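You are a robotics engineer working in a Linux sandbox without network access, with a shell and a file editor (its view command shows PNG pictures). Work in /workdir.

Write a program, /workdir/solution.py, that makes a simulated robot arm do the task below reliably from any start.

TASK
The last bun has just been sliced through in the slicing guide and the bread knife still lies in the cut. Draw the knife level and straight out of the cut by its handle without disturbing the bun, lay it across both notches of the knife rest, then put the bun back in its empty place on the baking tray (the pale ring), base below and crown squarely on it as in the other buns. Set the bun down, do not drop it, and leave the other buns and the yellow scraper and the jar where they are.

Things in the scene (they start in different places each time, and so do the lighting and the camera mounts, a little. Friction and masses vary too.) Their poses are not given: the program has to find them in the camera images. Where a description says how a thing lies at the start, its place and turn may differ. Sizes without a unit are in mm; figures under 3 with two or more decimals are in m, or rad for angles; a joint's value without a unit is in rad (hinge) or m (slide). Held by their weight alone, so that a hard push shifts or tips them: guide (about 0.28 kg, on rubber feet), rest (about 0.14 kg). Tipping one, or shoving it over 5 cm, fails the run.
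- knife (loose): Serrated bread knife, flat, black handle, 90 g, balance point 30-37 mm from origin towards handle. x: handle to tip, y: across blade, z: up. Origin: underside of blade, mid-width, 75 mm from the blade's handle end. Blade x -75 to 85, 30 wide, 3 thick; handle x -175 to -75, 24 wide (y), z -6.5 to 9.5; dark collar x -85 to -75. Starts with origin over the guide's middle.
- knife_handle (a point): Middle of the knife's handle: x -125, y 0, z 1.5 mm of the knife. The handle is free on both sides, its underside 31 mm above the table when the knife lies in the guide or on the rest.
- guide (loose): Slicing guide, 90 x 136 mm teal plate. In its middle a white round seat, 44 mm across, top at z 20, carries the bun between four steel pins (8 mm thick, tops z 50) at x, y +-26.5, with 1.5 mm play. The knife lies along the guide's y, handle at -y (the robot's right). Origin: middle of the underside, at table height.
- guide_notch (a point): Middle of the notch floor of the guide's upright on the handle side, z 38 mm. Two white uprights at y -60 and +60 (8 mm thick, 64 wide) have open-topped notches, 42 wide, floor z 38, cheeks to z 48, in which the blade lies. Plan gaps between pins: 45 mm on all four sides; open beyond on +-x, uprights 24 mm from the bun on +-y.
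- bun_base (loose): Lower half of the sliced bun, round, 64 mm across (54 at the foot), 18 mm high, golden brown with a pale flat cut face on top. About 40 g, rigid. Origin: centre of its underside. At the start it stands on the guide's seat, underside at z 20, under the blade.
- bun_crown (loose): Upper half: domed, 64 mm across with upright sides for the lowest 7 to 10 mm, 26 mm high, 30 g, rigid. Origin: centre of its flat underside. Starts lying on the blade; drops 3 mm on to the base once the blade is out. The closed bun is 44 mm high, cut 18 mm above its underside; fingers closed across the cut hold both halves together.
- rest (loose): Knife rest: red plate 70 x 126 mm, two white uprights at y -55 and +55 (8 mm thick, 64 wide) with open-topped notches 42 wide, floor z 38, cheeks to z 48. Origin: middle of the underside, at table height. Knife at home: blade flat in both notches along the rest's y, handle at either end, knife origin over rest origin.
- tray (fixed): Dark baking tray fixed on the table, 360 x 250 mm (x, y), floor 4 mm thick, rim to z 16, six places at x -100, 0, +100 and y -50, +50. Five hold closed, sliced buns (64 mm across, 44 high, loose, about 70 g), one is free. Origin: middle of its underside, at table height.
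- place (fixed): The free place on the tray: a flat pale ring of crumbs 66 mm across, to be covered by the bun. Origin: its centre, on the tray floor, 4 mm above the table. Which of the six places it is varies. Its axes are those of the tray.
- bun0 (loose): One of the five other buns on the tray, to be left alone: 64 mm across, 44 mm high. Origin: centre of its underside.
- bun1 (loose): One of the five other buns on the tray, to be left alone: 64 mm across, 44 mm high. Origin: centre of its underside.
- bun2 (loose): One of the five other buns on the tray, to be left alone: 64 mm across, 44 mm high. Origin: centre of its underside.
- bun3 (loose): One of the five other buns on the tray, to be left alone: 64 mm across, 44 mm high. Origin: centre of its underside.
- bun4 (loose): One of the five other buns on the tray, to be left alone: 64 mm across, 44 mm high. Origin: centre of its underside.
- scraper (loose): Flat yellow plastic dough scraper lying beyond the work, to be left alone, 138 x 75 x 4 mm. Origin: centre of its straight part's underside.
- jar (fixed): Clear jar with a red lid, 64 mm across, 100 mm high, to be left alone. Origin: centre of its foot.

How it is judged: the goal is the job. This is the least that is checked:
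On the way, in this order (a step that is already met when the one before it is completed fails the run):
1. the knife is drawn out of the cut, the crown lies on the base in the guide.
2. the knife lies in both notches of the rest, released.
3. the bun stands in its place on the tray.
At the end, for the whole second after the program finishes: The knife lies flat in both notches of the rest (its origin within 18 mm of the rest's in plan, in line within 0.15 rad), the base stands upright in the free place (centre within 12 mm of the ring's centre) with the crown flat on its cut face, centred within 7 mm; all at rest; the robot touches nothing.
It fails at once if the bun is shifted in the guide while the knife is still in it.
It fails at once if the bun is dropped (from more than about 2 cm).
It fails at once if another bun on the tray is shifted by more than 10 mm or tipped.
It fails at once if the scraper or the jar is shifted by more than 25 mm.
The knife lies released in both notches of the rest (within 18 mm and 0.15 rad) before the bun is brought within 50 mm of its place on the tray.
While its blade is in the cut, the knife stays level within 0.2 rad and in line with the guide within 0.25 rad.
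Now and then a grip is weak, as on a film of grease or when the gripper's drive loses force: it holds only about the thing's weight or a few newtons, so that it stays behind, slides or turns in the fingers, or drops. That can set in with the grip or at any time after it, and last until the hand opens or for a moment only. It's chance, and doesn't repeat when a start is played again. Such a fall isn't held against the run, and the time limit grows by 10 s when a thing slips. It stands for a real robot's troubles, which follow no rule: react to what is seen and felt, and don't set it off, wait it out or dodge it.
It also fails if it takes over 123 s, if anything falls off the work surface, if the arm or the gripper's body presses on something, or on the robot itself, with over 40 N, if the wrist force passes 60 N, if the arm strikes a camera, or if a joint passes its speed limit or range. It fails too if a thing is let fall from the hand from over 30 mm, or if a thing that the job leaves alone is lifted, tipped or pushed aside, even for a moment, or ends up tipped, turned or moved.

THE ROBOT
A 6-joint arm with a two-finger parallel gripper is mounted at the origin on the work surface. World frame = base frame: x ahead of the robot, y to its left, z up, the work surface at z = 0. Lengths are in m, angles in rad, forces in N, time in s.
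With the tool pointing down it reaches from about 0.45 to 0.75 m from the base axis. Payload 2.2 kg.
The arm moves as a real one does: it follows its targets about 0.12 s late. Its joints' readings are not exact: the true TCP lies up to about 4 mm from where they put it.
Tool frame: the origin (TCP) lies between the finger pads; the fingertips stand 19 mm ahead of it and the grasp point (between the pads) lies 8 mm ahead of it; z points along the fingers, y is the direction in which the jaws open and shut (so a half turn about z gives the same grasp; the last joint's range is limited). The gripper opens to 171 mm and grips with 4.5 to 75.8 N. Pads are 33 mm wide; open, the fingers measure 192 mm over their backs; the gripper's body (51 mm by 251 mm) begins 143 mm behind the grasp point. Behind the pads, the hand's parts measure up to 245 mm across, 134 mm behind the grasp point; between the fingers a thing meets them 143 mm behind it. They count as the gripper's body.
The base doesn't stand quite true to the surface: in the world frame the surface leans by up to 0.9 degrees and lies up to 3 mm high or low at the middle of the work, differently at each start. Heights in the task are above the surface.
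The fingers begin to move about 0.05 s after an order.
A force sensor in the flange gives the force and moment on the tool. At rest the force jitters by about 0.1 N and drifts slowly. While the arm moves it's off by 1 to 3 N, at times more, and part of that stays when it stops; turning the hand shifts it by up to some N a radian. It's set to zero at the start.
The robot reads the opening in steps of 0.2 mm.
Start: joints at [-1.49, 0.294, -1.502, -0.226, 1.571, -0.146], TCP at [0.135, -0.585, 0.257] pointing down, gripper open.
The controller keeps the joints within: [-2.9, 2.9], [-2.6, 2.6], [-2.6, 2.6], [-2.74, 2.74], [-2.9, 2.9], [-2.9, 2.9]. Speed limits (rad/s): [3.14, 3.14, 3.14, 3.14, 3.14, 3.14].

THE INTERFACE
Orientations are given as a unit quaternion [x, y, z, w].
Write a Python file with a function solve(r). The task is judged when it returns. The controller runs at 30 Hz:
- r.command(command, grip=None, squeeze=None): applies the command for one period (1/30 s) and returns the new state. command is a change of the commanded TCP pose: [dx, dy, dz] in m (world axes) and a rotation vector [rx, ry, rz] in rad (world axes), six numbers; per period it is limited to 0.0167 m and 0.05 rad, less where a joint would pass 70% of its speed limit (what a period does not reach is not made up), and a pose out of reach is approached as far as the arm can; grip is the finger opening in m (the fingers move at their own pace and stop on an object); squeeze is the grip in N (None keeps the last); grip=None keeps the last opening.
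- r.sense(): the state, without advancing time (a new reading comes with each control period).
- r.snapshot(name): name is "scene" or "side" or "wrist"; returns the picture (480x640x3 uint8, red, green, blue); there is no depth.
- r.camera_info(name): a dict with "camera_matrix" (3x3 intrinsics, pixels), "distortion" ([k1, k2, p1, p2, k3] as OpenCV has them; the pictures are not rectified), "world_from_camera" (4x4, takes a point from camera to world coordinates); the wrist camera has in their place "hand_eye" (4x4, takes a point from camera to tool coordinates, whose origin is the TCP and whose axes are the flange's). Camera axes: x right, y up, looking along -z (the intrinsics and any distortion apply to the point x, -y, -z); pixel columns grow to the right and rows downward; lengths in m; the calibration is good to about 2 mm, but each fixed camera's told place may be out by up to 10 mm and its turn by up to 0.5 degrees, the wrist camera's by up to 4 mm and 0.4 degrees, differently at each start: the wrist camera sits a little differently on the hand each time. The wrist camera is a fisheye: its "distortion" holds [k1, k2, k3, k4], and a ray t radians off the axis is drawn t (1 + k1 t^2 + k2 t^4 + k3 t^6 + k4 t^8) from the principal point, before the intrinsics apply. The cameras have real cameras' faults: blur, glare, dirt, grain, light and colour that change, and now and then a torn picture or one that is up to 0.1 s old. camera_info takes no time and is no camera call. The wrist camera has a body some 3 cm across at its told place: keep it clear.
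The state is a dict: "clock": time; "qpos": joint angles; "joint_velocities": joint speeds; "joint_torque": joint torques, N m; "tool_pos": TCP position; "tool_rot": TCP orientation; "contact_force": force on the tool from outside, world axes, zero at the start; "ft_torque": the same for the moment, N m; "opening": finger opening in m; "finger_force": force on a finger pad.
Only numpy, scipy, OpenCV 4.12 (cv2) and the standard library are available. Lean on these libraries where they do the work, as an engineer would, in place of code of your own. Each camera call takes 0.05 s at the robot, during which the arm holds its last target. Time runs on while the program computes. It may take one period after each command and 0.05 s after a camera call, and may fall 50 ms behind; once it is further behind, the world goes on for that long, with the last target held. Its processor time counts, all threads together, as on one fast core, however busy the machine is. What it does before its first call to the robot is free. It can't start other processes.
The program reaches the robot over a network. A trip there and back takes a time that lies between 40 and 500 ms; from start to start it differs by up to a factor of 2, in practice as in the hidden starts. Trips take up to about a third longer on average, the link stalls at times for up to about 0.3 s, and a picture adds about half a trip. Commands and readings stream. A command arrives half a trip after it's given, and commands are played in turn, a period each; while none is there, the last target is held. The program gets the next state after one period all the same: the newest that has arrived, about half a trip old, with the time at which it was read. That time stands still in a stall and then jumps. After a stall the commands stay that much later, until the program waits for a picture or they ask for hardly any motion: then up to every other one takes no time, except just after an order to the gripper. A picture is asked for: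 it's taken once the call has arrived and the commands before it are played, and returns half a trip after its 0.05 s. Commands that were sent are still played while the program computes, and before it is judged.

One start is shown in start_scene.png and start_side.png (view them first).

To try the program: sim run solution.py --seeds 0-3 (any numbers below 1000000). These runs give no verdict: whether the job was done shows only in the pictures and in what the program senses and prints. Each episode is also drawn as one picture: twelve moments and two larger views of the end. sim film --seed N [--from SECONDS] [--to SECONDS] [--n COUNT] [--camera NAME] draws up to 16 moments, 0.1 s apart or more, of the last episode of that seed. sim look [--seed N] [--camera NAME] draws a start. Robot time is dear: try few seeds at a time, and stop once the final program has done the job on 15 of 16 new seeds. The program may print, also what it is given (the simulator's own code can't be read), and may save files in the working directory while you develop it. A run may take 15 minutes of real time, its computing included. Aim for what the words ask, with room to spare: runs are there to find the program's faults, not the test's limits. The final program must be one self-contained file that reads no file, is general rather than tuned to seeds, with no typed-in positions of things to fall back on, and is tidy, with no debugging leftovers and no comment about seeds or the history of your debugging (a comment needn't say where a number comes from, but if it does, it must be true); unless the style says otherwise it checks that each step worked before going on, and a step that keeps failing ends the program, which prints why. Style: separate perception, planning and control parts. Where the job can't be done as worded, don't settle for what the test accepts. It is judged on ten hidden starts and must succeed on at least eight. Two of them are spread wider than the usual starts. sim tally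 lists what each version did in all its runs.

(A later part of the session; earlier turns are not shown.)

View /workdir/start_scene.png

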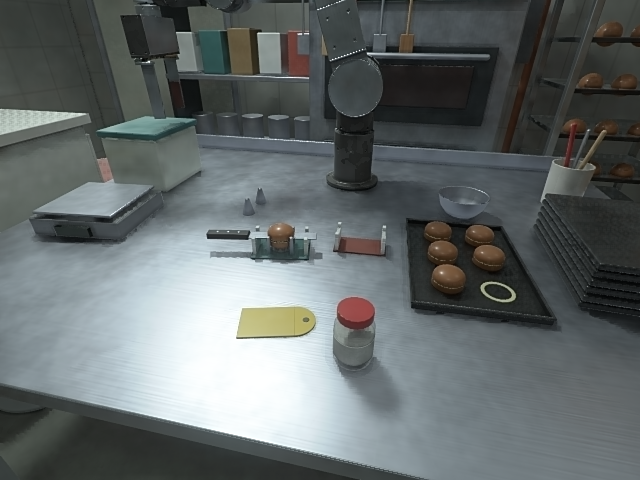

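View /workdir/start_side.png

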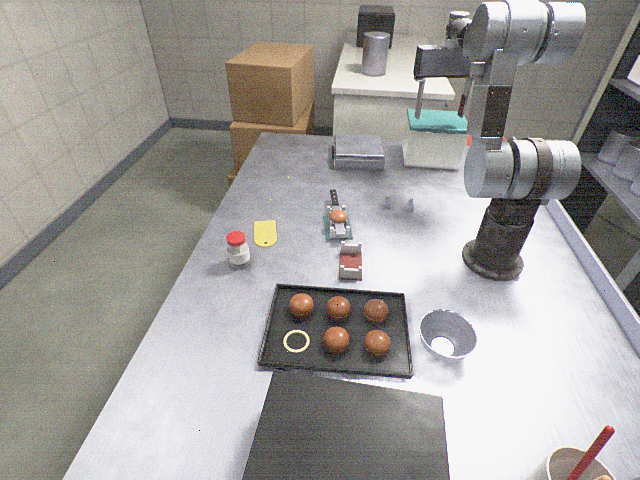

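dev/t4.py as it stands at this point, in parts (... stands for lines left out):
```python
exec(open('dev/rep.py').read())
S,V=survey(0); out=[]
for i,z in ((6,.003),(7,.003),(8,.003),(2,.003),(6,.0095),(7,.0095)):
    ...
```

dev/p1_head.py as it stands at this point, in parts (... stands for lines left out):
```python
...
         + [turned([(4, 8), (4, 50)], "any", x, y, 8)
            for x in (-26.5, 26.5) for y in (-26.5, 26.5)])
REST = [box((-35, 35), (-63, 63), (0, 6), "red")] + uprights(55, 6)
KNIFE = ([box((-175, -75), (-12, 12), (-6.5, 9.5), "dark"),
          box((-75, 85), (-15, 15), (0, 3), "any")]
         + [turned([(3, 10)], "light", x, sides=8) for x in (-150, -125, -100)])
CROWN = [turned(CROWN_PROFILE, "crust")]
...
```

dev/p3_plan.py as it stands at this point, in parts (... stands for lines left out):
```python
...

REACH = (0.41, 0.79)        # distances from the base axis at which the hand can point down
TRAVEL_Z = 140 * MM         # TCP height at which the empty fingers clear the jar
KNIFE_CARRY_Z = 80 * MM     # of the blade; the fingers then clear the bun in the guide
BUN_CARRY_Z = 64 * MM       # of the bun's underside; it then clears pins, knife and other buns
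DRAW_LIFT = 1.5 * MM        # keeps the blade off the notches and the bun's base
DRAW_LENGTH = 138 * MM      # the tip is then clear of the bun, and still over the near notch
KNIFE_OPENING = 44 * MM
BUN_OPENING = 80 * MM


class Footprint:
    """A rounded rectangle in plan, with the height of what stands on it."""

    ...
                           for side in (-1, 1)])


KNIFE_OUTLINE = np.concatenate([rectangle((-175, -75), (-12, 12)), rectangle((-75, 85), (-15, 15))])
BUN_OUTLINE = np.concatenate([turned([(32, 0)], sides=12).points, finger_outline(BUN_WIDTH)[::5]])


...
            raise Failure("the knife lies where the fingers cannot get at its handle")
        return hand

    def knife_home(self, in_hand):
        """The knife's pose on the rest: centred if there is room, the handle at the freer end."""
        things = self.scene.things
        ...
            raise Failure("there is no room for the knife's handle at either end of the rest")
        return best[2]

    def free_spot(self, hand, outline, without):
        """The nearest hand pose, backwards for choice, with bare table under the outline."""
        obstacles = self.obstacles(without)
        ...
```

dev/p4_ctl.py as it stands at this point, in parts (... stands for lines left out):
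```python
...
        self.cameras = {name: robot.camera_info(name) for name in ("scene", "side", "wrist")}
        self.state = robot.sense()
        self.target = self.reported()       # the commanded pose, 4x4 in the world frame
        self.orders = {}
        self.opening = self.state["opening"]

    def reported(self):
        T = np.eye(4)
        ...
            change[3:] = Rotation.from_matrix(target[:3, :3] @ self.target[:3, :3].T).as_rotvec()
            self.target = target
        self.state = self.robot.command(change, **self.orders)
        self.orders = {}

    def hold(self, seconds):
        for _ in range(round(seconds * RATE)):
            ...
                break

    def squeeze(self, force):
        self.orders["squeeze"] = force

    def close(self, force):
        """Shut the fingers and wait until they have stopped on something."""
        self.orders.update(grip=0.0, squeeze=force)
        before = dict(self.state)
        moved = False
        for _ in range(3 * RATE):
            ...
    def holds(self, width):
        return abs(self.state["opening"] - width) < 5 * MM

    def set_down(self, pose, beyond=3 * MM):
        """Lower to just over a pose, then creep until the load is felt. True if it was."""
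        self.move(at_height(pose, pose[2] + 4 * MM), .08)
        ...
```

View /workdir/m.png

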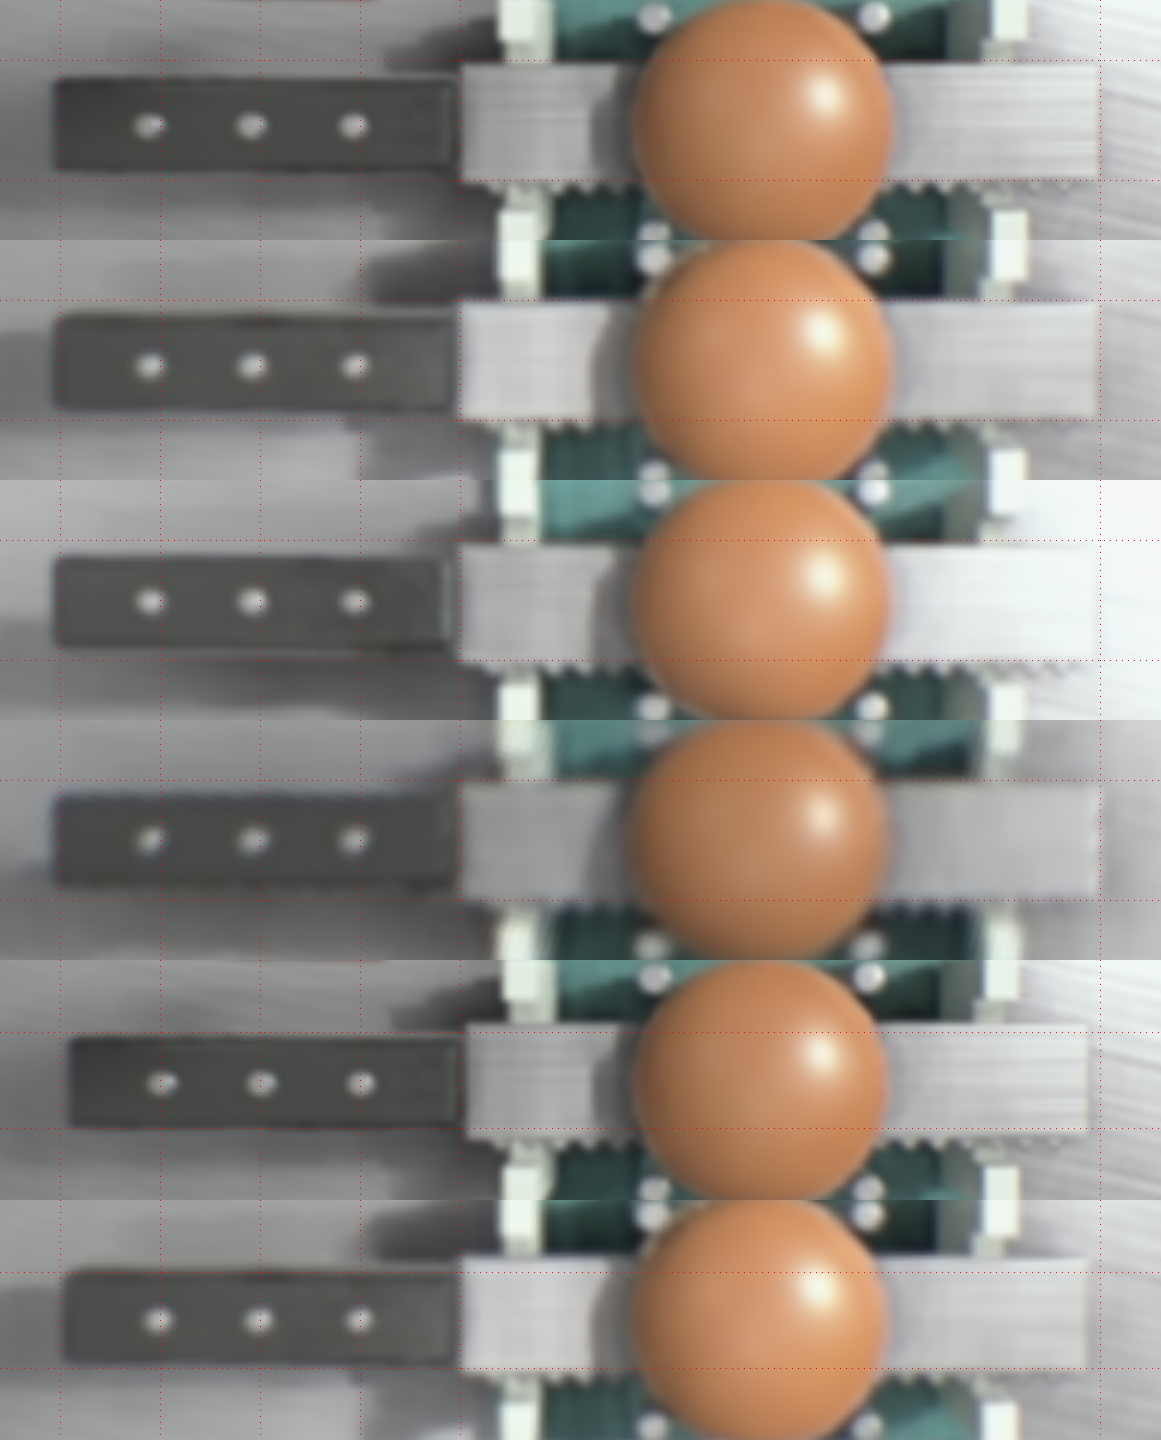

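```bash
cd /workdir; sed -i 's/box((-75, 85), (-15, 15), (0, 3), "any")\]/box((-75, 85), (-15, 16.2), (0, 3), "any")]     # the teeth stand out on +y/; s/box((-175, -75), (-12, 12), (-6.5, 9.5), "dark")/box((-174.3, -75), (-11.7, 11.7), (-6, 9.2), "dark")/' dev/p1_head.py; sh dev/build.sh; cat > dev/t4.py <<'E'
exec(open('dev/rep.py').read())
S,V=survey(0); last=S.things['knife'].q; print(last,S.level.q,S.things['knife'].support)
bf=S.best_fit
def spy(v,c,*a):
    r=bf(v,c,*a)
    for b in c: print(b.mean,b.q,round(b.support,2))
    return r
S.best_fit=spy
S.find_knife(V[7:9],last)
b=Body(KNIFE,last,(.02, .02, .01, 0, .1, .2)); O=S.fit(V[7:9],[b],(3,2,2,2));print(b.q,b.support)
b=Body(KNIFE,last,LYING); O=S.fit(V[7:9],[b],(3,2,2,2));print(b.q,b.support)
g=Body(GUIDE,S.things.pop('guide').q,(.02, .02, .01, 0.1, .1, .2));S.fit(V[7:9],[g],(3,2,2,2));print(g.q,g.support)
cv2.imwrite('m.png',np.hstack([draw(O,v,5)[300:1500,1050:1850] for v in V[7:9]]))
E
python3 dev/t4.py
```

View /workdir/m.png

```text
[ 0.5684 -0.0368  0.0376  0.      0.      1.3252] [ 0.      0.     -0.0014  0.0006 -0.0085  0.    ] 0.7520028254073062
[ 0.5537 -0.041   0.004   0.      0.04    1.3963] [ 0.566  -0.0376  0.0248  0.      0.0926  1.3397] 0.76
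[ 0.5535 -0.0423  0.0327  0.     -0.15    1.3963] [ 0.5577 -0.0348  0.0356  0.      0.0137  1.4052] 0.47
[ 0.5537 -0.0409  0.038   0.      0.      1.3963] [ 0.5578 -0.0347  0.0355  0.      0.0205  1.4054] 0.46
[ 0.5603 -0.0674  0.004   0.      0.04    1.309 ] [ 0.5617 -0.0614  0.0334  0.      0.0306  1.3278] 0.67
[ 0.56   -0.0686  0.0327  0.     -0.15    1.309 ] [ 0.5618 -0.0614  0.0349  0.      0.0166  1.3272] 0.67
[ 0.5604 -0.0673  0.038   0.      0.      1.309 ] [ 0.5618 -0.0613  0.0349  0.      0.0219  1.3273] 0.67
[ 0.8089 -0.124   0.004   0.      0.04    0.    ] [ 0.8108 -0.1237  0.0023  0.      0.0688  0.0285] 0.15
[ 0.8076 -0.124   0.0327  0.     -0.15    0.    ] [ 0.8117 -0.1241  0.0361  0.     -0.1666  0.0227] 0.16
[ 0.809 -0.124  0.038  0.     0.     0.   ] [ 0.8187 -0.1248  0.028   0.     -0.0546  0.0171] 0.09
[ 0.5591 -0.124   0.004   0.      0.04   -3.1416] [ 0.5633 -0.1257  0.0033  0.      0.0209 -3.1581] 0.18
[ 0.5604 -0.124   0.0327  0.     -0.15   -3.1416] [ 0.5636 -0.1237  0.0269  0.     -0.1545 -3.1628] 0.17
[ 0.559  -0.124   0.038   0.      0.     -3.1416] [ 0.5633 -0.1231  0.0332  0.     -0.0309 -3.157 ] 0.15
[ 0.5677 -0.0371  0.0356  0.      0.0054  1.3284] 0.7709096947684884
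[ 0.5679 -0.037   0.0373  0.      0.      1.3275] 0.7406880081160189
[ 0.5683 -0.0372 -0.0027  0.0021 -0.0018 -0.2446] 0.6633363537598052
```

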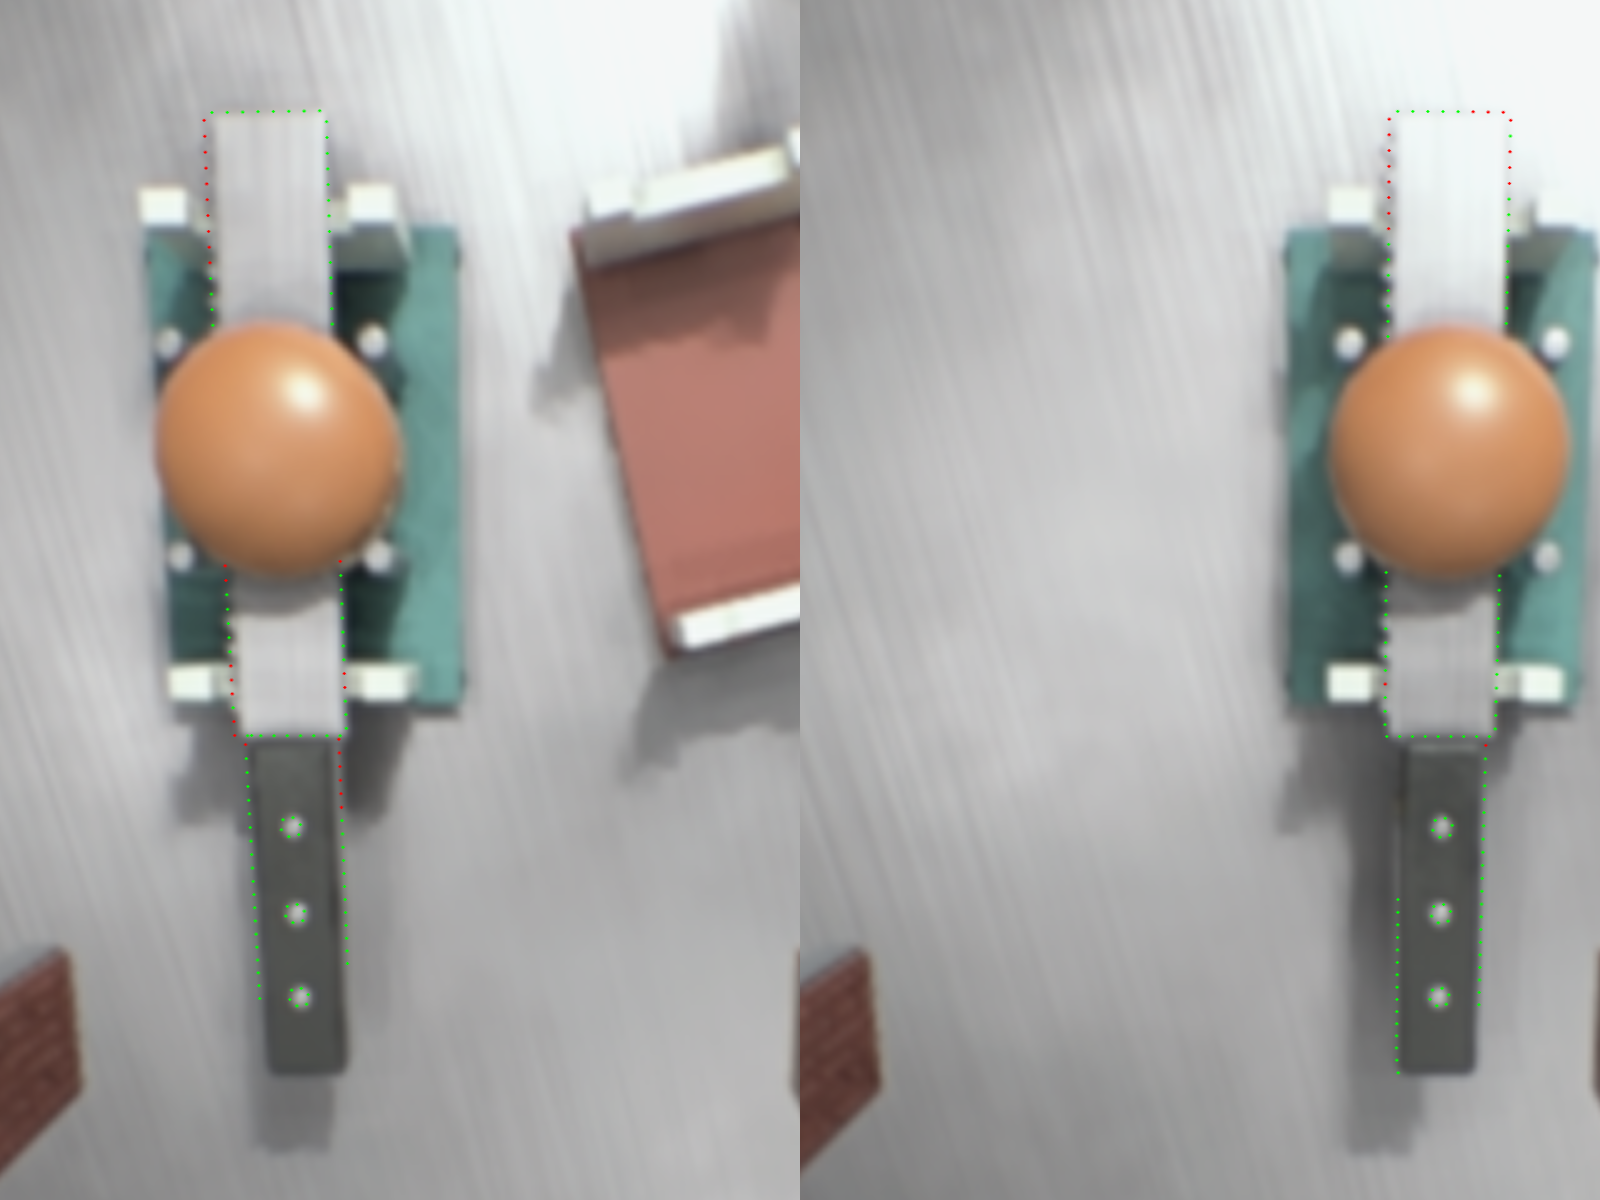

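```bash
cd /workdir; python3 - <<'E'
p='/workdir/dev/p2_perc.py'; s=open(p).read()
a=s.index('class Unknown'); b=s.index('LYING = ')
s=s[:a]+'''class Unknown:
    """A pose that is being estimated, with a Gaussian prior; a spread of 0 holds a value.

    The six values and their spreads are those of the point 'pivot' of the frame.
    """

    def __init__(self, pose, spread, pivot=(0, 0, 0)):
        self.pivot = np.array(pivot, float)
        self.mean = shifted(np.array(pose, float), *pivot)
        self.spread = np.array(spread, float)
        self.set(self.mean)

    def set(self, values):
        self.values = values
        self.T = frame(*values)
        self.T[:3, 3] = apply(self.T, -self.pivot)
        self.q = np.r_[self.T[:3, 3], values[3:]]


class Body(Unknown):
    """A thing with a model. Its pose is in the table frame, or the hand frame when held."""

    def __init__(self, parts, pose, spread=np.zeros(6), held=False, pivot=(0, 0, 0)):
        super().__init__(pose, spread, pivot)
        self.parts = parts
        self.held = held
        self.support = 0.0      # how well the last fit was borne out, from 0 to 1


'''+s[b:]
s=s.replace('''            q = unknown.q
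            unknown.set(q + 1e-6''','''            values = unknown.values
            unknown.set(values + 1e-6''').replace("            unknown.set(q)\n","            unknown.set(values)\n").replace("u.mean[i] - u.q[i]","u.mean[i] - u.values[i]").replace("unknown.set(unknown.q + step","unknown.set(unknown.values + step")
s=s.replace('''        return self.weight * (np.abs(self.offset) < 1.3)''','''        growth = np.clip(np.median(self.offset), -.6, .6)
        return self.weight * np.exp(-((self.offset - growth) / 1.4) ** 2)''')
s=s.replace('''    HUES = {"red": (356, 19, .08, .2), "crust": (36, 24, .15, .3),
            "yellow": (56, 12, .15, .3), "teal": (176, 30, .06, .18)}
''','''    HUES = {"red": (356, 19, .08, .2), "crust": (36, 24, .15, .3), "brown": (28, 19, .2, .3),
            "crumb": (60, 16, .05, .13), "yellow": (56, 12, .15, .3), "teal": (176, 30, .06, .18)}
''')
a=s.index('    # Middle and half width of the hue'); b=s.index('def blocked')
hues=s[a:b].rstrip()+'\n'; s=s[:a].rstrip()+'\n\n\n'+s[b:]
s=s.replace('''the pose it was taken from."""

''','''the pose it was taken from."""

'''+hues+'\n')
s=s.replace('''RING_PATTERN =''','''CROWN_PATTERN = Pattern([("brown", 25 * MM, disc(29, 16))])
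BASE_PATTERN = Pattern([("crumb", 25 * MM, disc(29, 16))])
RING_PATTERN =''')
s=s.replace("if rest.support < .6:","if rest.support < .58:")
a=s.index('    # ---- the knife and the bun later on')
s=s[:a]+'''    # ---- the knife and the bun later on ----------------------------------------------

    def knife_in_hand(self, view, expected):
        """The knife's pose in the hand: as expected, unless a slid or tipped one fits better."""
        self.things.pop("knife", None)
        grip = np.array([inv(frame(*expected))[0, 3], 0, 0])
        gripped = shifted(expected, *grip)

        def guess(pitch, slide, spread):
            pose = shifted(gripped + (0, 0, 0, 0, pitch, 0), slide - grip[0])
            return Body(KNIFE, pose, spread, held=True, pivot=grip - (slide, 0, 0))

        knife = self.best_fit([view], [guess(0, 0, (2 * MM, .5 * MM, .3 * MM, 0, .002, .01))], (3, 2))
        moves = ([(pitch, 0) for pitch in (0, .07, .15, .25, .36, .5, .7)]
                 + [(0, slide * MM) for slide in (8, 18, 30, 42, 54, 66)])
        moved = self.best_fit([view], [guess(*move, (8 * MM, .5 * MM, 1.5 * MM, 0, .1, .01))
                                       for move in moves], (6, 3))
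        if moved.support > knife.support + .06:
            knife = moved
        self.things["knife"] = knife
        return knife

    def find_knife(self, views, last):
        """The knife near its last known pose, for choice in a way it can be expected to lie."""
        self.things.pop("knife", None)
        middle, heel = (-.125, 0, 0), (-.175, 0, -6.5 * MM)
        handle = apply(frame(*last), middle)
        places = [(*handle[:2], last[5])] + [
            (x, y, last[5] + wrap(yaw - last[5], np.pi)) for _, x, y, yaw in
            self.search(views, HANDLE_PATTERN, ~self.outside(handle, .2))[:3]]

        def guess(x, y, z, pitch, yaw, z_spread, pitch_spread, pivot=middle):
            return Body(KNIFE, shifted(np.array([x, y, z, 0, pitch, yaw]), .125),
                        (.02, .02, z_spread, 0, pitch_spread, .2), pivot=pivot)

        rough = self.best_fit(views, [guess(x, y, z, 0, yaw, .01, .1) for x, y, yaw in places
                                      for z in (12 * MM, NOTCH_Z)], (10, 6, 3, 2))
        x, y, z = apply(rough.T, middle)
        yaw = rough.q[5]
        # The three rivets look alike, so the fit may be one rivet out along the handle.
        spots = [(x + d * np.cos(yaw), y + d * np.sin(yaw)) for d in (0, -.025, .025)]
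        expected = self.best_fit(views, [body for spot in spots for body in (
            guess(*spot, NOTCH_Z, 0, yaw, MM, 0),                   # in two notches
            guess(*spot, 8.5 * MM, .04, yaw, MM, 0),                # on the table
            guess(*spot, 13.5 * MM, -.14, yaw, MM, .04, heel))])    # blade on a notch
        other = self.best_fit(views, [guess(x, y, z, pitch, yaw, .01, .1)
                                      for pitch in (-.2, 0, .15, .3)], (8, 5, 3, 3, 2, 2))
        self.things["knife"] = other if other.support > expected.support + .08 else expected
        return self.things["knife"]

    def share(self, view, centre, colour):
        """How much of a small level disc shows a colour; None when it is out of the picture."""
        grid = (np.indices((9, 9)).reshape(2, -1).T - 4) * 6 * MM
        grid = grid[norm(grid, axis=1) < 25 * MM]
        points = np.c_[grid, np.zeros(len(grid))] + centre[:3]
        pixels = view.project(apply(self.camera_from_table(view), points)).round().astype(int)
        pixels = pixels[np.all((pixels > 2) & (pixels < (637, 330)), axis=1)]
        if len(pixels) < 6:
            return None
        return float(view.colour_map(colour)[pixels[:, 1], pixels[:, 0]].mean())

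    def floor(self, point):
        """The height of what a bun would stand on at a point."""
        for pose, half, z in ((self.things["guide"].q, (10, 10), SEAT_Z), (self.tray, (180, 125), TRAY_Z),
                              (self.things["guide"].q, (45, 68), 8 * MM),
                              (self.things["rest"].q, (35, 63), 6 * MM)):
            if np.all(np.abs(apply(inv(frame(*pose)), point[:3])[:2]) < np.array(half) * MM):
                return pose[2] + z
        return 0.0

    def spot_half(self, views, name):
        """Roughly where the crown's dome or the base's cut face is seen, or None."""
        allowed = self.outside(self.scraper, .065) & self.outside(self.things["jar"].q, .05)
        for bun in self.tray_buns():
            allowed &= self.outside(bun.q, .05)
        pattern, colour = (CROWN_PATTERN, "brown") if name == "crown" else (BASE_PATTERN, "crumb")
        for score, x, y, _ in self.search(views, pattern, allowed):
            shares = [self.share(view, np.array([x, y, .025]), colour) for view in views]
            if score > .3 and max(share or 0 for share in shares) > .65:
                return np.array([x, y, 0, 0, 0, 0])
        return None

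    def measure_half(self, views, name, near):
        """Place a bun half from two or more views, on the floor or on the base where that fits."""
        self.things.pop(name, None)
        parts, floor = CROWN if name == "crown" else BASE, self.floor(near)
        levels = np.array([floor, floor + BASE_HEIGHT][:1 + (name == "crown")])
        body = self.best_fit(views, [Body(parts, (*near[:2], z, 0, 0, 0), (.03, .03, .015, 0, 0, 0))
                                     for z in levels], (12, 8, 5, 3, 2, 2))
        levels += self.floor(body.q) - floor
        level = levels[np.argmin(np.abs(levels - body.q[2]))]
        if abs(level - body.q[2]) < 7 * MM or body.q[2] < level == levels[0]:
            body = self.best_fit(views, [Body(parts, at_height(body.q, level), ROUND)], (4, 2))
        self.things[name] = body
        return body


'''
open(p,'w').write(s)

p='/workdir/dev/p3_plan.py'; s=open(p).read()
a=s.index('    def free_spot')
s=s[:a]+'''    def free_spot(self, hand, outline, without, blade=None):
        """The nearest hand pose, backwards for choice, with bare table under the outline.

        A knife's blade, given apart, may come to lie on the guide or the rest.
        """
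        obstacles = self.obstacles(without)
        delicate = self.obstacles([*without, "guide", "rest"])
        steps = sorted(itertools.product(np.arange(-15, 16) * .02, repeat=2),
                       key=lambda s: np.hypot(s[0] * (1 if s[0] < 0 else 3), s[1] * 2))
        for x, y in steps:
            pose = shifted(np.r_[hand[:3], 0, 0, hand[5]], x, y)
            points = apply(frame(*pose), outline)
            if (REACH[0] < norm(pose[:2]) < REACH[1] and pose[0] > REACH[0] - .06
                    and self.clearance(points, obstacles) > 14 * MM
                    and (blade is None or self.clearance(apply(frame(*pose), blade), delicate) > 8 * MM)):
                return pose
        raise Failure("there is no free place on the table to put a thing down")

    def bun_hand(self, centre, tips, preferred, without, opening=BUN_OPENING, turns=16):
        """The hand around a bun half, fingertips 'tips' above its underside, and the room left.

        Of the yaws within 'turns' tenths of a radian, one with room and little turning is taken.
        """
        obstacles, fingers = self.obstacles(without), finger_outline(opening)
        options = []
        for yaw in preferred + np.arange(-turns, turns + 1) * .1:
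            pose = np.r_[centre[:2], centre[2] + tips + FINGERTIP, 0, 0, yaw]
            room = self.clearance(apply(frame(*pose), fingers), obstacles, centre[2] + tips - 1.5 * MM)
            merit = min(room / MM, 12) - 2 * abs(yaw - preferred) - 99 * (wrist_margin(pose) < .1)
            options.append((merit, pose, room))
        return max(options, key=lambda option: option[0])[1:]


'''
open(p,'w').write(s)

p='/workdir/dev/p4_ctl.py'; s=open(p).read()
s=s.replace('''        self.orders = {}
        self.opening = self.state["opening"]
''','''        self.orders = {}
        self.force = 0.0
''')
s=s.replace('''        self.orders["squeeze"] = force

''','''        self.orders["squeeze"] = self.force = force

''').replace('''        self.orders.update(grip=0.0, squeeze=force)
''','''        self.squeeze(force)
        self.orders["grip"] = 0.0
''')
s=s.replace('''    def set_down(''','''    def firm(self):
        """Whether the fingers press with about the force that was ordered."""
        return self.state["finger_force"] > .5 * self.force

    def grip(self, width, force, opening):
        """Close on a thing that lies safely; a grip that feels weak is taken afresh."""
        self.hold(.2)
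        for _ in range(3):
            self.close(force)
            if not self.holds(width):
                raise Slip("the fingers did not close on it")
            if self.firm():
                return
            self.open(opening, wait=True)
        raise Failure("the gripper keeps losing its force")

    def set_down(''')
open(p,'w').write(s)

p='/workdir/dev/p5_job.py'; s=open(p).read()
a=s.index('    # ---- knife ---')
s=s[:a]+'''    # ---- knife -----------------------------------------------------------------------

    def stow_knife(self):
        for _ in range(ATTEMPTS):
            try:
                self.grip_knife()
                if self.blade_in_cut():
                    self.draw_knife()
                self.lay_knife(self.carry_knife())
            except Slip as slip:
                self.report(f"knife: {slip}; letting go to grip it afresh")
                self.let_go_of_knife()
                self.locate_knife()
            if self.knife_is_home():
                return self.report("the knife lies on the rest")
        raise Failure("the knife could not be laid on the rest")

    def knife_pose(self):
        knife = self.things["knife"]
        return pose_of(frame(*self.arm.pose) @ knife.T) if knife.held else knife.q

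    def drawn(self):
        """How far the knife's origin has moved from the guide's middle towards the handle side."""
        return -apply(inv(self.things["guide"].T), self.knife_pose()[:3])[1]

    def blade_in_cut(self):
        x, y, z, _, _, yaw = pose_of(inv(self.things["guide"].T) @ frame(*self.knife_pose()))
        return (abs(x) < 20 * MM and 12 * MM - DRAW_LENGTH < y < 30 * MM
                and abs(z - NOTCH_Z) < 15 * MM and abs(yaw - np.pi / 2) < .3)

    def knife_is_home(self):
        """Whether the blade lies flat in both notches with its origin over the rest's."""
        x, y, z, _, pitch, yaw = pose_of(inv(self.things["rest"].T) @ self.things["knife"].T)
        return (abs(x) + 55 * MM * abs(np.cos(yaw)) < 8 * MM and abs(y) < 15 * MM
                and abs(z - NOTCH_Z) < 6 * MM and abs(pitch) < .06)

    def grip_knife(self):
        arm = self.arm
        hand = self.planner.knife_grasp()
        arm.open(KNIFE_OPENING + 16 * MM)
        arm.travel(at_height(hand, max(hand[2] + 45 * MM, 85 * MM)))
        self.scene.fit([arm.look()], [self.things["knife"]], (3, 2))
        hand = self.planner.knife_grasp()
        arm.open(KNIFE_OPENING)
        arm.move(hand, .08)
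        arm.grip(HANDLE_WIDTH, KNIFE_SQUEEZE, KNIFE_OPENING - 10 * MM)
        self.gripped = pose_of(inv(frame(*hand)) @ self.things["knife"].T)
        self.gripped[[1, 3, 5]] = 0     # the jaws centre the handle and bring it into line
        self.things["knife"] = Body(KNIFE, self.gripped, held=True)

    def check_knife(self, view):
        """Update the knife's pose in the hand; return how far it has slid and tipped there."""
        if not self.arm.holds(HANDLE_WIDTH):
            raise Slip("it has left the fingers")
        knife = self.scene.knife_in_hand(view, self.gripped)
        slide = inv(knife.T)[0, 3] - inv(frame(*self.gripped))[0, 3]
        return abs(slide), abs(knife.q[4] - self.gripped[4])

    def draw_knife(self):
        """Draw the blade out level and along itself, stopping early on to see that it follows."""
        arm, in_hand = self.arm, self.gripped
        for stop in (18 * MM, DRAW_LENGTH, DRAW_LENGTH):
            if self.drawn() > stop - 6 * MM:
                continue
            level = pose_of(frame(*arm.pose) @ frame(*in_hand))
            level[2:5] = self.things["guide"].q[2] + NOTCH_Z + DRAW_LIFT, 0, 0
            goal = hand_for(shifted(level, self.drawn() - stop), in_hand)
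            arm.move(hand_for(level, in_hand), .03, ramp=.2)
            arm.move(goal, .06)
            view = arm.look()
            slide, _ = self.check_knife(view)
            if (slide > 5 * MM or not arm.firm()) and self.drawn() < BALANCED:
                raise Slip("it does not follow the hand")
        if self.blade_in_cut() or not arm.firm():
            raise Slip("it is not held firmly")
        dome = self.scene.share(view, at_height(self.things["guide"].q, NOTCH_Z + 15 * MM), "brown")
        if dome is not None and dome < .2:
            raise Failure("the crown did not stay on the base when the knife was drawn")
        self.report("the knife is out of the cut")

    def carry_knife(self):
        """Lift the knife and bring it over the rest; return its pose in the hand there."""
        arm, things = self.arm, self.things
        self.bun_is_cut_free()
        level = pose_of(frame(*arm.pose) @ frame(*self.gripped))
        level[2:5] = KNIFE_CARRY_Z, 0, 0
        arm.move(hand_for(level, self.gripped), .1)
        slide, tip = self.check_knife(arm.look())
        if tip > .06 or slide > 15 * MM or not arm.firm():
            raise Slip("it has turned or slid in the fingers")
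        in_hand = self.untipped()
        goal = hand_for(at_height(self.planner.knife_home(in_hand), KNIFE_CARRY_Z), in_hand)
        outline = apply(things["knife"].T, KNIFE_OUTLINE[::4])
        arm.move(goal, .25, self.planner.route(arm.pose, goal, outline, goal[2] - FINGERTIP, ["knife"]))
        view = arm.look()
        slide, tip = self.check_knife(view)
        self.scene.fit([view], [things["rest"]], (5, 3, 2))
        # A blade that has sunk no lower than the far notch is levelled by it on the way down.
        if tip > .3 or slide > 15 * MM or (tip > .06 and things["rest"].support < .4):
            raise Slip("it has turned or slid in the fingers")
        if tip > .06:
            arm.squeeze(GENTLE_SQUEEZE)
        return self.untipped()

    def untipped(self):
        """The knife's pose in the hand as it was gripped, moved along by any sliding since."""
        slide = inv(frame(*self.gripped))[0, 3] - inv(self.things["knife"].T)[0, 3]
        return shifted(self.gripped, slide)

    def lay_knife(self, in_hand):
        arm, things = self.arm, self.things
        home = self.planner.knife_home(in_hand)
        hand = hand_for(home, in_hand)
        arm.move(at_height(hand, arm.pose[2]), ramp=.3)
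        arm.set_down(hand)
        arm.open(KNIFE_OPENING - 6 * MM, wait=True)
        arm.move(at_height(arm.pose, LOOK_Z), .2)
        arm.open(.1)
        things["knife"] = Body(KNIFE, home, (.01, .01, MM, 0, 0, .1))
        self.scene.fit([arm.look()], [things["knife"], things["rest"]], (5, 3, 2))
        if things["knife"].support < .45 or not self.knife_is_home():
            self.locate_knife()

    def let_go_of_knife(self):
        """Bring the handle down, unless the knife is lost or safe as it lies, and open the fingers."""
        arm, knife = self.arm, self.things["knife"]
        safe = self.blade_in_cut() and self.drawn() < BALANCED
        if knife.held and arm.holds(HANDLE_WIDTH) and not safe:
            flat = frame(*self.untipped())
            hand = arm.pose
            # Going back while lowering keeps a hanging tip from being pushed along.
            hand = shifted(hand, -apply(flat, (.085, 0, 0))[0] * (1 - np.cos(self.knife_pose()[4])))
            if not self.blade_in_cut():
                handle = np.r_[apply(flat, HANDLE_OUTLINE), finger_outline(KNIFE_OPENING)]
                spot = self.planner.free_spot(hand, handle, ["knife"], apply(flat, BLADE_OUTLINE))
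                if norm(spot[:2] - hand[:2]) > MM:
                    arm.move(spot, .12)
                hand = spot
            arm.squeeze(GENTLE_SQUEEZE)
            arm.move(np.r_[hand[:2], FINGERTIP + 5 * MM, 0, 0, hand[5]], .06)
            knife = self.things["knife"] = Body(KNIFE, self.untipped(), held=True)
        self.things["knife"] = Body(KNIFE, self.knife_pose())
        arm.open(KNIFE_OPENING, wait=True)

    def locate_knife(self):
        """Find the knife afresh from two sides, and the guide and rest, which it may have pushed."""
        scene, last = self.scene, self.things["knife"].q
        centre = viewpoint(apply(frame(*last), (-.06, 0, 0)), last[5], TRAVEL_Z + 10 * MM)
        self.arm.move(at_height(self.arm.pose, TRAVEL_Z), .25)
        self.arm.open(.16)
        views = [self.look_from(reachable(shifted(centre, y=side * .06))) for side in (-1, 1)]
        if scene.find_knife(views, last).support < .35:
            raise Failure("the knife cannot be found")
        scene.follow(views, "rest")

    # ---- bun -------------------------------------------------------------------------

    def return_bun(self):
        """Bring the bun to its place whole or, if it has come apart, base first."""
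        things = self.things
        self.look_at_guide()
        for _ in range(ATTEMPTS + 3):
            base, crown, ring = (things[name].q for name in ("base", "crown", "ring"))
            placed = norm(base[:2] - ring[:2]) < 6 * MM
            closed = self.bun_is_closed()
            if placed and closed and self.squared:
                return self.report("the bun stands in its place")
            try:
                if placed and closed:
                    self.square_up()
                elif closed:
                    self.transfer(("base", "crown"), ring)
                elif placed:
                    self.transfer(("crown",), at_height(base, base[2] + BASE_HEIGHT))
                elif norm(crown[:2] - ring[:2]) < BUN_WIDTH + 6 * MM:
                    self.transfer(("crown",), self.spare_place())
                else:
                    self.transfer(("base",), ring)
            except Slip as slip:
                self.report(f"bun: {slip}; looking for its halves")
                self.locate_halves()
        raise Failure("the bun could not be put in its place")

    def bun_is_closed(self):
        base, crown = self.things["base"].q, self.things["crown"].q
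        return norm(crown[:2] - base[:2]) < 20 * MM and crown[2] > base[2] + BASE_HEIGHT / 2

    def jaw_yaw(self, yaw):
        """Of the two yaws that give the same grasp, the one nearer to the hand's."""
        return self.arm.pose[5] + wrap(yaw - self.arm.pose[5], np.pi)

    def look_at_guide(self):
        """See that the bun is closed in the guide, and take the guide's pose from close by."""
        things, guide = self.things, self.things["guide"]
        self.arm.open(.11)
        view = self.look_from(viewpoint(guide.q, self.jaw_yaw(guide.q[5] + np.pi / 2), LOOK_Z, .03))
        things["crown"] = Body(CROWN, at_height(guide.q, guide.q[2] + NOTCH_Z) * (1, 1, 1, 0, 0, 0), ROUND)
        self.scene.fit([view], [guide, things["crown"]], (6, 4, 3, 2))
        things["base"] = Body(BASE, at_height(guide.q, guide.q[2] + SEAT_Z))
        self.squared = norm(things["crown"].q[:2] - guide.q[:2]) < 4 * MM
        if (things["crown"].support < .4 or guide.support < .3
                or self.scene.share(view, at_height(guide.q, NOTCH_Z + 15 * MM), "brown") < .4):
            self.locate_halves()

    def spare_place(self):
        spot = self.planner.free_spot(self.arm.pose, turned([(58, 0)]).points, ["crown"])
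        return at_height(spot, 0)

    def grasp_bun(self, names):
        """Close the fingers on one half, or across the cut on both; return the fingertips' height."""
        arm, things, guide = self.arm, self.things, self.things["guide"].q
        lowest, top = things[names[0]], things[names[-1]]
        tips = CROWN_TIPS if names[0] == "crown" else BASE_TIPS
        if norm(lowest.q[:2] - guide[:2]) < 5 * MM:
            opening = BUN_OPENING
            hand = np.r_[guide[:2], lowest.q[2] + tips + FINGERTIP, 0, 0,
                         self.jaw_yaw(guide[5] + np.pi / 2)]
        else:
            opening = BUN_OPENING + 8 * MM
            for tips in tips + np.array([0, 3, 6]) * MM:
                hand, room = self.planner.bun_hand(lowest.q, tips, arm.pose[5], names, opening)
                if room > 2 * MM:
                    break
            else:
                raise Failure(f"the {names[0]} lies where the fingers cannot get at it")
            if norm(hand - reachable(hand)) > 10 * MM:
                raise Failure(f"the {names[0]} lies out of reach")
            arm.open(.11)
            self.scene.fit([self.look_from(at_height(hand, LOOK_Z))], [top], (4, 2))
            hand[:2] = top.q[:2]
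        arm.open(opening)
        arm.travel(at_height(hand, LOOK_Z - 15 * MM)) if False else arm.move(at_height(hand, LOOK_Z - 15 * MM), .2)
        arm.move(hand, .08)
        arm.grip(BUN_WIDTH, BUN_SQUEEZE, BUN_OPENING - 6 * MM)
        return tips

    def check_bun(self, view, name, expected):
        """See that the uppermost half is still between the fingers."""
        if not self.arm.holds(BUN_WIDTH):
            raise Slip("it has left the fingers")
        body = Body(CROWN if name == "crown" else BASE, expected, (6 * MM, MM, MM, 0, 0, 0), held=True)
        self.scene.fit([view], [body], (6, 4, 2))
        self.things[name] = body
        return body

    def transfer(self, names, place):
        """Carry one half, or the closed bun, and set it down with its underside at 'place'."""
        arm, things = self.arm, self.things
        tips = self.grasp_bun(names)
        start, top = arm.pose, names[-1]
        expected = np.array([0, 0, BASE_HEIGHT * (len(names) - 1) - tips - FINGERTIP, 0, 0, 0])
        in_guide = norm(start[:2] - things["guide"].q[:2]) < 5 * MM
        carry_z = BUN_CARRY_Z + tips + FINGERTIP
        for name in names:
            del things[name]
        arm.move(at_height(start, carry_z), .1)
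        view = arm.look()
        self.check_bun(view, top, expected)
        if not arm.firm() or (len(names) == 2 and in_guide and self.scene.base_on_seat(view)):
            self.release(start)
            raise Slip("it did not come up firmly held")
        hand, _ = self.planner.bun_hand(place, tips, start[5], ("base", "crown") if place[2] > .015 else names)
        goal = at_height(hand, carry_z)
        arm.move(goal, .25, self.planner.route(arm.pose, goal, BUN_OUTLINE, BUN_CARRY_Z, names))
        view = arm.look()
        held = self.check_bun(view, top, expected)
        if len(names) == 1 or not in_guide:
            hand[:2] -= frame(*hand)[:2, :2] @ (np.clip(held.q[0], -8 * MM, 8 * MM), 0)
            arm.move(at_height(hand, carry_z), ramp=.3)
        if not arm.set_down(hand, 4 * MM) and len(names) == 2:
            arm.move(goal, .1)
            if arm.holds(BUN_WIDTH):
                spare = self.spare_place()
                arm.move(at_height(spare, carry_z), .25)
                self.release(at_height(spare, FINGERTIP + 2 * MM))
            raise Slip("no base was felt under the crown")
        self.release()
        self.check_placed(names, place)

    def release(self, hand=None):
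        """Set down what is held at a hand pose, if one is given, then open and rise."""
        if hand is not None:
            self.arm.set_down(hand, 0)
        self.arm.open(BUN_OPENING, wait=True)
        self.arm.move(at_height(self.arm.pose, LOOK_Z), .2)

    def check_placed(self, names, place):
        """Measure from two sides what has just been set down."""
        arm, scene, top = self.arm, self.scene, names[-1]
        self.things.pop(top, None)
        arm.open(.16)
        views = [arm.look()]
        side = max((-1, 1), key=lambda s: -abs(norm(shifted(arm.pose, y=s * .1)[:2]) - np.mean(REACH)))
        views.append(self.look_from(shifted(at_height(arm.pose, TRAVEL_Z), -.03, side * .09)))
        body = scene.measure_half(views, top, place)
        brown = scene.share(views[0], at_height(body.q, body.q[2] + .016), "brown") or 0
        if (body.support < .4 or (brown > .4) != (top == "crown")
                or abs(body.q[2] - place[2] - BASE_HEIGHT * (len(names) - 1)) > 8 * MM):
            raise Slip("it is not as it should be where it was set down")
        if len(names) == 2:
            self.things["base"] = Body(BASE, at_height(body.q, place[2]))
        elif top == "crown":
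            self.squared = norm(body.q[:2] - self.things["base"].q[:2]) < 3 * MM

    def square_up(self):
        """Pinch the closed bun across the cut, at right angles to the last grasp."""
        arm, base = self.arm, self.things["base"].q
        opening = BUN_OPENING + 8 * MM
        yaw = self.last_jaws - np.pi / 2 * np.sign(self.last_jaws)
        hand, room = self.planner.bun_hand(base, BASE_TIPS, yaw, ("base", "crown"), opening, 4)
        if room < 2 * MM:
            raise Failure("there is no room for the fingers to square the crown on the base")
        arm.open(opening)
        arm.travel(at_height(hand, LOOK_Z))
        arm.move(hand, .08)
        arm.grip(BUN_WIDTH, GENTLE_SQUEEZE, BUN_OPENING)
        self.release()
        self.check_placed(("base", "crown"), base)
        self.squared = True

    def locate_halves(self):
        """Look over the way between the guide and the tray for the crown and the base."""
        arm, scene, things = self.arm, self.scene, self.things
        for name in ("base", "crown"):
            things.pop(name, None)
        arm.move(at_height(arm.pose, max(arm.pose[2], TRAVEL_Z)), .25)
        arm.open(.16)
        yaw = self.jaw_yaw(np.pi / 2)
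        stops = list(np.linspace(things["guide"].q, things["ring"].q, 3))
        if norm(arm.pose[:2] - stops[2][:2]) < norm(arm.pose[:2] - stops[0][:2]):
            stops.reverse()
        views = [self.look_from(viewpoint(stop, yaw, .2, .1)) for stop in stops]
        scene.follow(views, "guide")
        for name in ("crown", "base"):
            near = scene.spot_half(views, name)
            if name == "base" and things["crown"].q[2] > scene.floor(things["crown"].q) + 14 * MM and (
                    near is None or norm(near[:2] - things["crown"].q[:2]) < 25 * MM):
                things["base"] = Body(BASE, at_height(things["crown"].q, things["crown"].q[2] - BASE_HEIGHT))
                break
            if near is None:
                raise Failure(f"the {name} cannot be found lying the right way up")
            views.append(self.look_from(reachable(shifted(viewpoint(near, yaw), y=.06))))
            if scene.measure_half(views, name, near).support < .3:
                raise Failure(f"the {name} cannot be made out")
        self.squared = norm(things["crown"].q[:2] - things["guide"].q[:2]) < 4 * MM


def solve(r):
    job = Job(r)
    try:
        job.run()
    except Failure as failure:
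        job.report(f"stopping: {failure}")
'''
s=s.replace("arm.travel(at_height(hand, LOOK_Z - 15 * MM)) if False else arm.move(at_height(hand, LOOK_Z - 15 * MM), .2)","arm.travel(at_height(hand, LOOK_Z))")
s=s.replace("        self.bun_is_cut_free()\n","")
s=s.replace('''        self.report("the knife is out of the cut")
''','''        self.things["crown"] = Body(CROWN, at_height(self.things["crown"].q, NOTCH_Z))
        self.report("the knife is out of the cut")
''')
s=s.replace('''        self.arm.open(BUN_OPENING, wait=True)
''','''        self.last_jaws = self.arm.pose[5]
        self.arm.open(BUN_OPENING, wait=True)
''')
s=s.replace('''ATTEMPTS = 4
''','''GENTLE_SQUEEZE = 10.0
BALANCED = 30 * MM      # drawn less than this, the knife still lies safely in the guide
ATTEMPTS = 4
''').replace('''        self.arm = Arm(robot, self.scene)
''','''        self.arm = Arm(robot, self.scene)
        self.gripped = None     # the knife's pose in the hand as it was gripped
        self.squared = False    # whether the crown is known to sit squarely on the base
        self.last_jaws = 0.0    # the hand's yaw when it last let go of the bun
''').replace('things["knife"].q[5], .125, .11','things["knife"].q[5], LOOK_Z, .11')
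open(p,'w').write(s)

p='/workdir/dev/p3_plan.py'; s=open(p).read()
s=s.replace('''KNIFE_CARRY_Z =''','''LOOK_Z = 125 * MM           # TCP height for close looks
KNIFE_CARRY_Z =''',1).replace('''BUN_OPENING = 80 * MM
''','''BUN_OPENING = 80 * MM
BASE_TIPS = 6.5 * MM        # height of the fingertips above the underside of what they grip
CROWN_TIPS = 2.5 * MM
''').replace('''KNIFE_OUTLINE = np.concatenate([rectangle((-175, -75), (-12, 12)), rectangle((-75, 85), (-15, 15))])
''','''HANDLE_OUTLINE = rectangle((-175, -75), (-12, 12))
BLADE_OUTLINE = rectangle((-75, 85), (-15, 15))
KNIFE_OUTLINE = np.concatenate([HANDLE_OUTLINE, BLADE_OUTLINE])
''')
open(p,'w').write(s)

p='/workdir/dev/p2_perc.py'; s=open(p).read()
s=s.replace('''    def share(self''','''    def follow(self, views, name):
        """Take up the new pose of the guide or the rest if it is seen to have been pushed."""
        old = self.things.pop(name)
        kept = self.best_fit(views, [Body(old.parts, old.q, np.array(LYING) * 1e-3)], (2,))
        moved = self.best_fit(views, [Body(old.parts, shifted(old.q, x * MM, y * MM), LYING)
                                      for x, y in itertools.product((-16, 0, 16), repeat=2)])
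        self.things[name] = moved if moved.support > max(kept.support + .1, .4) else old

    def base_on_seat(self, view):
        """Whether the base's cut face shows on the guide's seat, beyond the lifted crown."""
        guide = self.things["guide"].q
        ahead = self.to_table(view.hand_pose)[:3, 0]
        across = np.cross(ahead, (0, 0, 1))
        points = [at_height(guide, guide[2] + NOTCH_Z)[:3] + r * MM * (ahead * np.cos(a) + across * np.sin(a))
                  for r in (27, 29) for a in np.linspace(-.45, .45, 9)]
        pixels = view.project(apply(self.camera_from_table(view), points)).round().astype(int)
        return view.colour_map("crumb")[pixels[:, 1], pixels[:, 0]].mean() > .5

    def share(self''')
open(p,'w').write(s)
E
cat >> dev/wrap.py <<'E'
_spy(Scene,'share',lambda S,a,o:f"{a[2]} {o}")
_spy(Scene,'base_on_seat',lambda S,a,o:f"{o}")
_spy(Scene,'spot_half',lambda S,a,o:f"{a[1]} {o}")
_spy(Scene,'measure_half',lambda S,a,o:f"{a[1]} {o.q[:3]} ring {(o.q-S.things['ring'].q)[:3]*1000} {o.support:.2f}")
_spy(Job,'check_bun',lambda J,a,o:f"{(o.q-a[2])[:3]*1000} {o.support:.2f}")
_spy(Job,'look_at_guide',lambda J,a,o:f"{apply(inv(J.things['guide'].T),J.things['crown'].q[:3])*1000} {J.things['crown'].support:.2f} {J.things['guide'].support:.2f}")
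_spy(Planner,'knife_home',lambda P,a,o:f"{pose_of(inv(P.scene.things['rest'].T)@frame(*o))}")
E
sh dev/build.sh; cat > dev/t4.py <<'E'
exec(open('dev/rep.py').read())
S,V=survey(0); last=S.things['knife'].q; print(last,{n:round(b.support,2) for n,b in S.things.items()})
t=time.process_time();k=S.find_knife(V[7:9],last+(.01,.03,0,0,0,.1));print(k.q,k.support,time.process_time()-t)
for i in (10,11,12,13):
  t=time.process_time();k=S.knife_in_hand(V[i],np.array([.102,0,-.0055,0,0,0]));print(k.q,k.support,time.process_time()-t)
for i in (11,15): print([S.share(V[i],at_height(S.things['guide'].q,.053),c) for c in('brown','crumb')])
t=time.process_time();S.follow(V[7:9],'rest');print(time.process_time()-t)
E
python3 dev/t4.py; sim run dev/try.py --seeds 3
```

```text
[ 0.5685 -0.0368  0.0376  0.      0.      1.3252] {'crown': 0.81, 'base': 0.0, 'bun0': 0.67, 'bun1': 0.78, 'bun2': 0.76, 'bun3': 0.76, 'bun4': 0.74, 'ring': 0.92, 'rest': 0.77, 'knife': 0.74, 'guide': 0.71, 'jar': 0.0}
[ 0.5679 -0.0372  0.0374  0.      0.      1.3267] 0.7411078968419174 2.03946397
[ 0.1016  0.0001 -0.0041  0.      0.003  -0.0033] 0.6078324470345353 0.294784473
[ 0.1015  0.0002 -0.0054  0.     -0.0001 -0.0025] 0.39389627225694135 0.27639264799999985
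[ 0.1015  0.     -0.0054  0.     -0.     -0.0032] 0.4160234245208238 0.2837428589999984
[ 0.1013 -0.     -0.0054  0.     -0.0001 -0.0046] 0.4624576787565164 0.26154853199999906
[None, None]
[0.0, 1.0]
0.560874428
seed 3: ran (54.77 s, 1.47 s of it while the program computed)
  peaks (forces smoothed over 0.04 s; joint_speed as a share of its limit): {'wrist_N': 16.3, 'joint_speed': 0.46}
  printed:
        12.2 calibrate mount [ 0.595  -0.1185  0.8818  2.3836  3.9299 -1.1836] lean [-0.4576  1.1147  2.354 ] level [-1.3145  0.6462 -8.3281]
          ring [0.5138 0.2693 0.004  0.    ] 0.92
          rest [ 0.6949 -0.053   0.0004  0.0051] 0.77
          knife [ 0.5684 -0.0367  0.0376  1.3262] 0.74
          guide [ 0.5686 -0.0369 -0.0001 -0.2438] 0.71
          jar [0.764 0.076 0.    0.   ] 0.00
     12.2 s  found the guide, the knife, the rest and the free place
        16.3 close 0.0238 45.0
        18.3 knife_in_hand [-0.0666  0.0518 -0.0641  0.      0.1733  1.3178] 0.68
        22.0 knife_in_hand [-0.0764  0.1788 -0.0377  0.      0.073   0.4397] 0.69
        22.0 share brown None
     22.0 s  the knife is out of the cut
        23.9 knife_in_hand [-0.0865  0.1518 -0.0623  0.      0.1611  0.8326] 0.64
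        23.9 knife_home [-0.      0.      0.038   0.      0.      1.5708]
        27.9 knife_in_hand [-0.1323  0.0747 -0.0297  0.      0.0464  0.9566] 0.66
        27.9 knife_home [0.     0.     0.038  0.     0.     1.5708]
        31.8 set_down True dz -0.0
        34.2 knife_is_home True [0.0016 0.0003 0.0375 0.     0.     1.5672] 0.80 0.76
        34.2 knife_is_home True [0.0016 0.0003 0.0375 0.     0.     1.5672] 0.80 0.76
     34.2 s  the knife lies on the rest
        36.8 share brown 0.9745758175849915
        36.8 look_at_guide [-0.1568 -1.6756 37.8537] 0.77 0.75
        40.3 close 0.0636 16.0
        42.1 check_bun [ 0.1658 -0.5197 -0.0119] 0.48
        42.1 base_on_seat False
        44.9 check_bun [-1.8852 -0.1228 -0.0494] 0.50
        48.3 set_down True dz 0.7
        53.2 measure_half crown [0.515  0.2681 0.0221] ring [ 1.1398 -1.1962 18.1543] 0.73
        53.2 share brown 0.9746909141540527
     53.2 s  the bun stands in its place
    record 1
seed 3 drawn, picture: /workdir/pics/film_9_3.png
1 run
```

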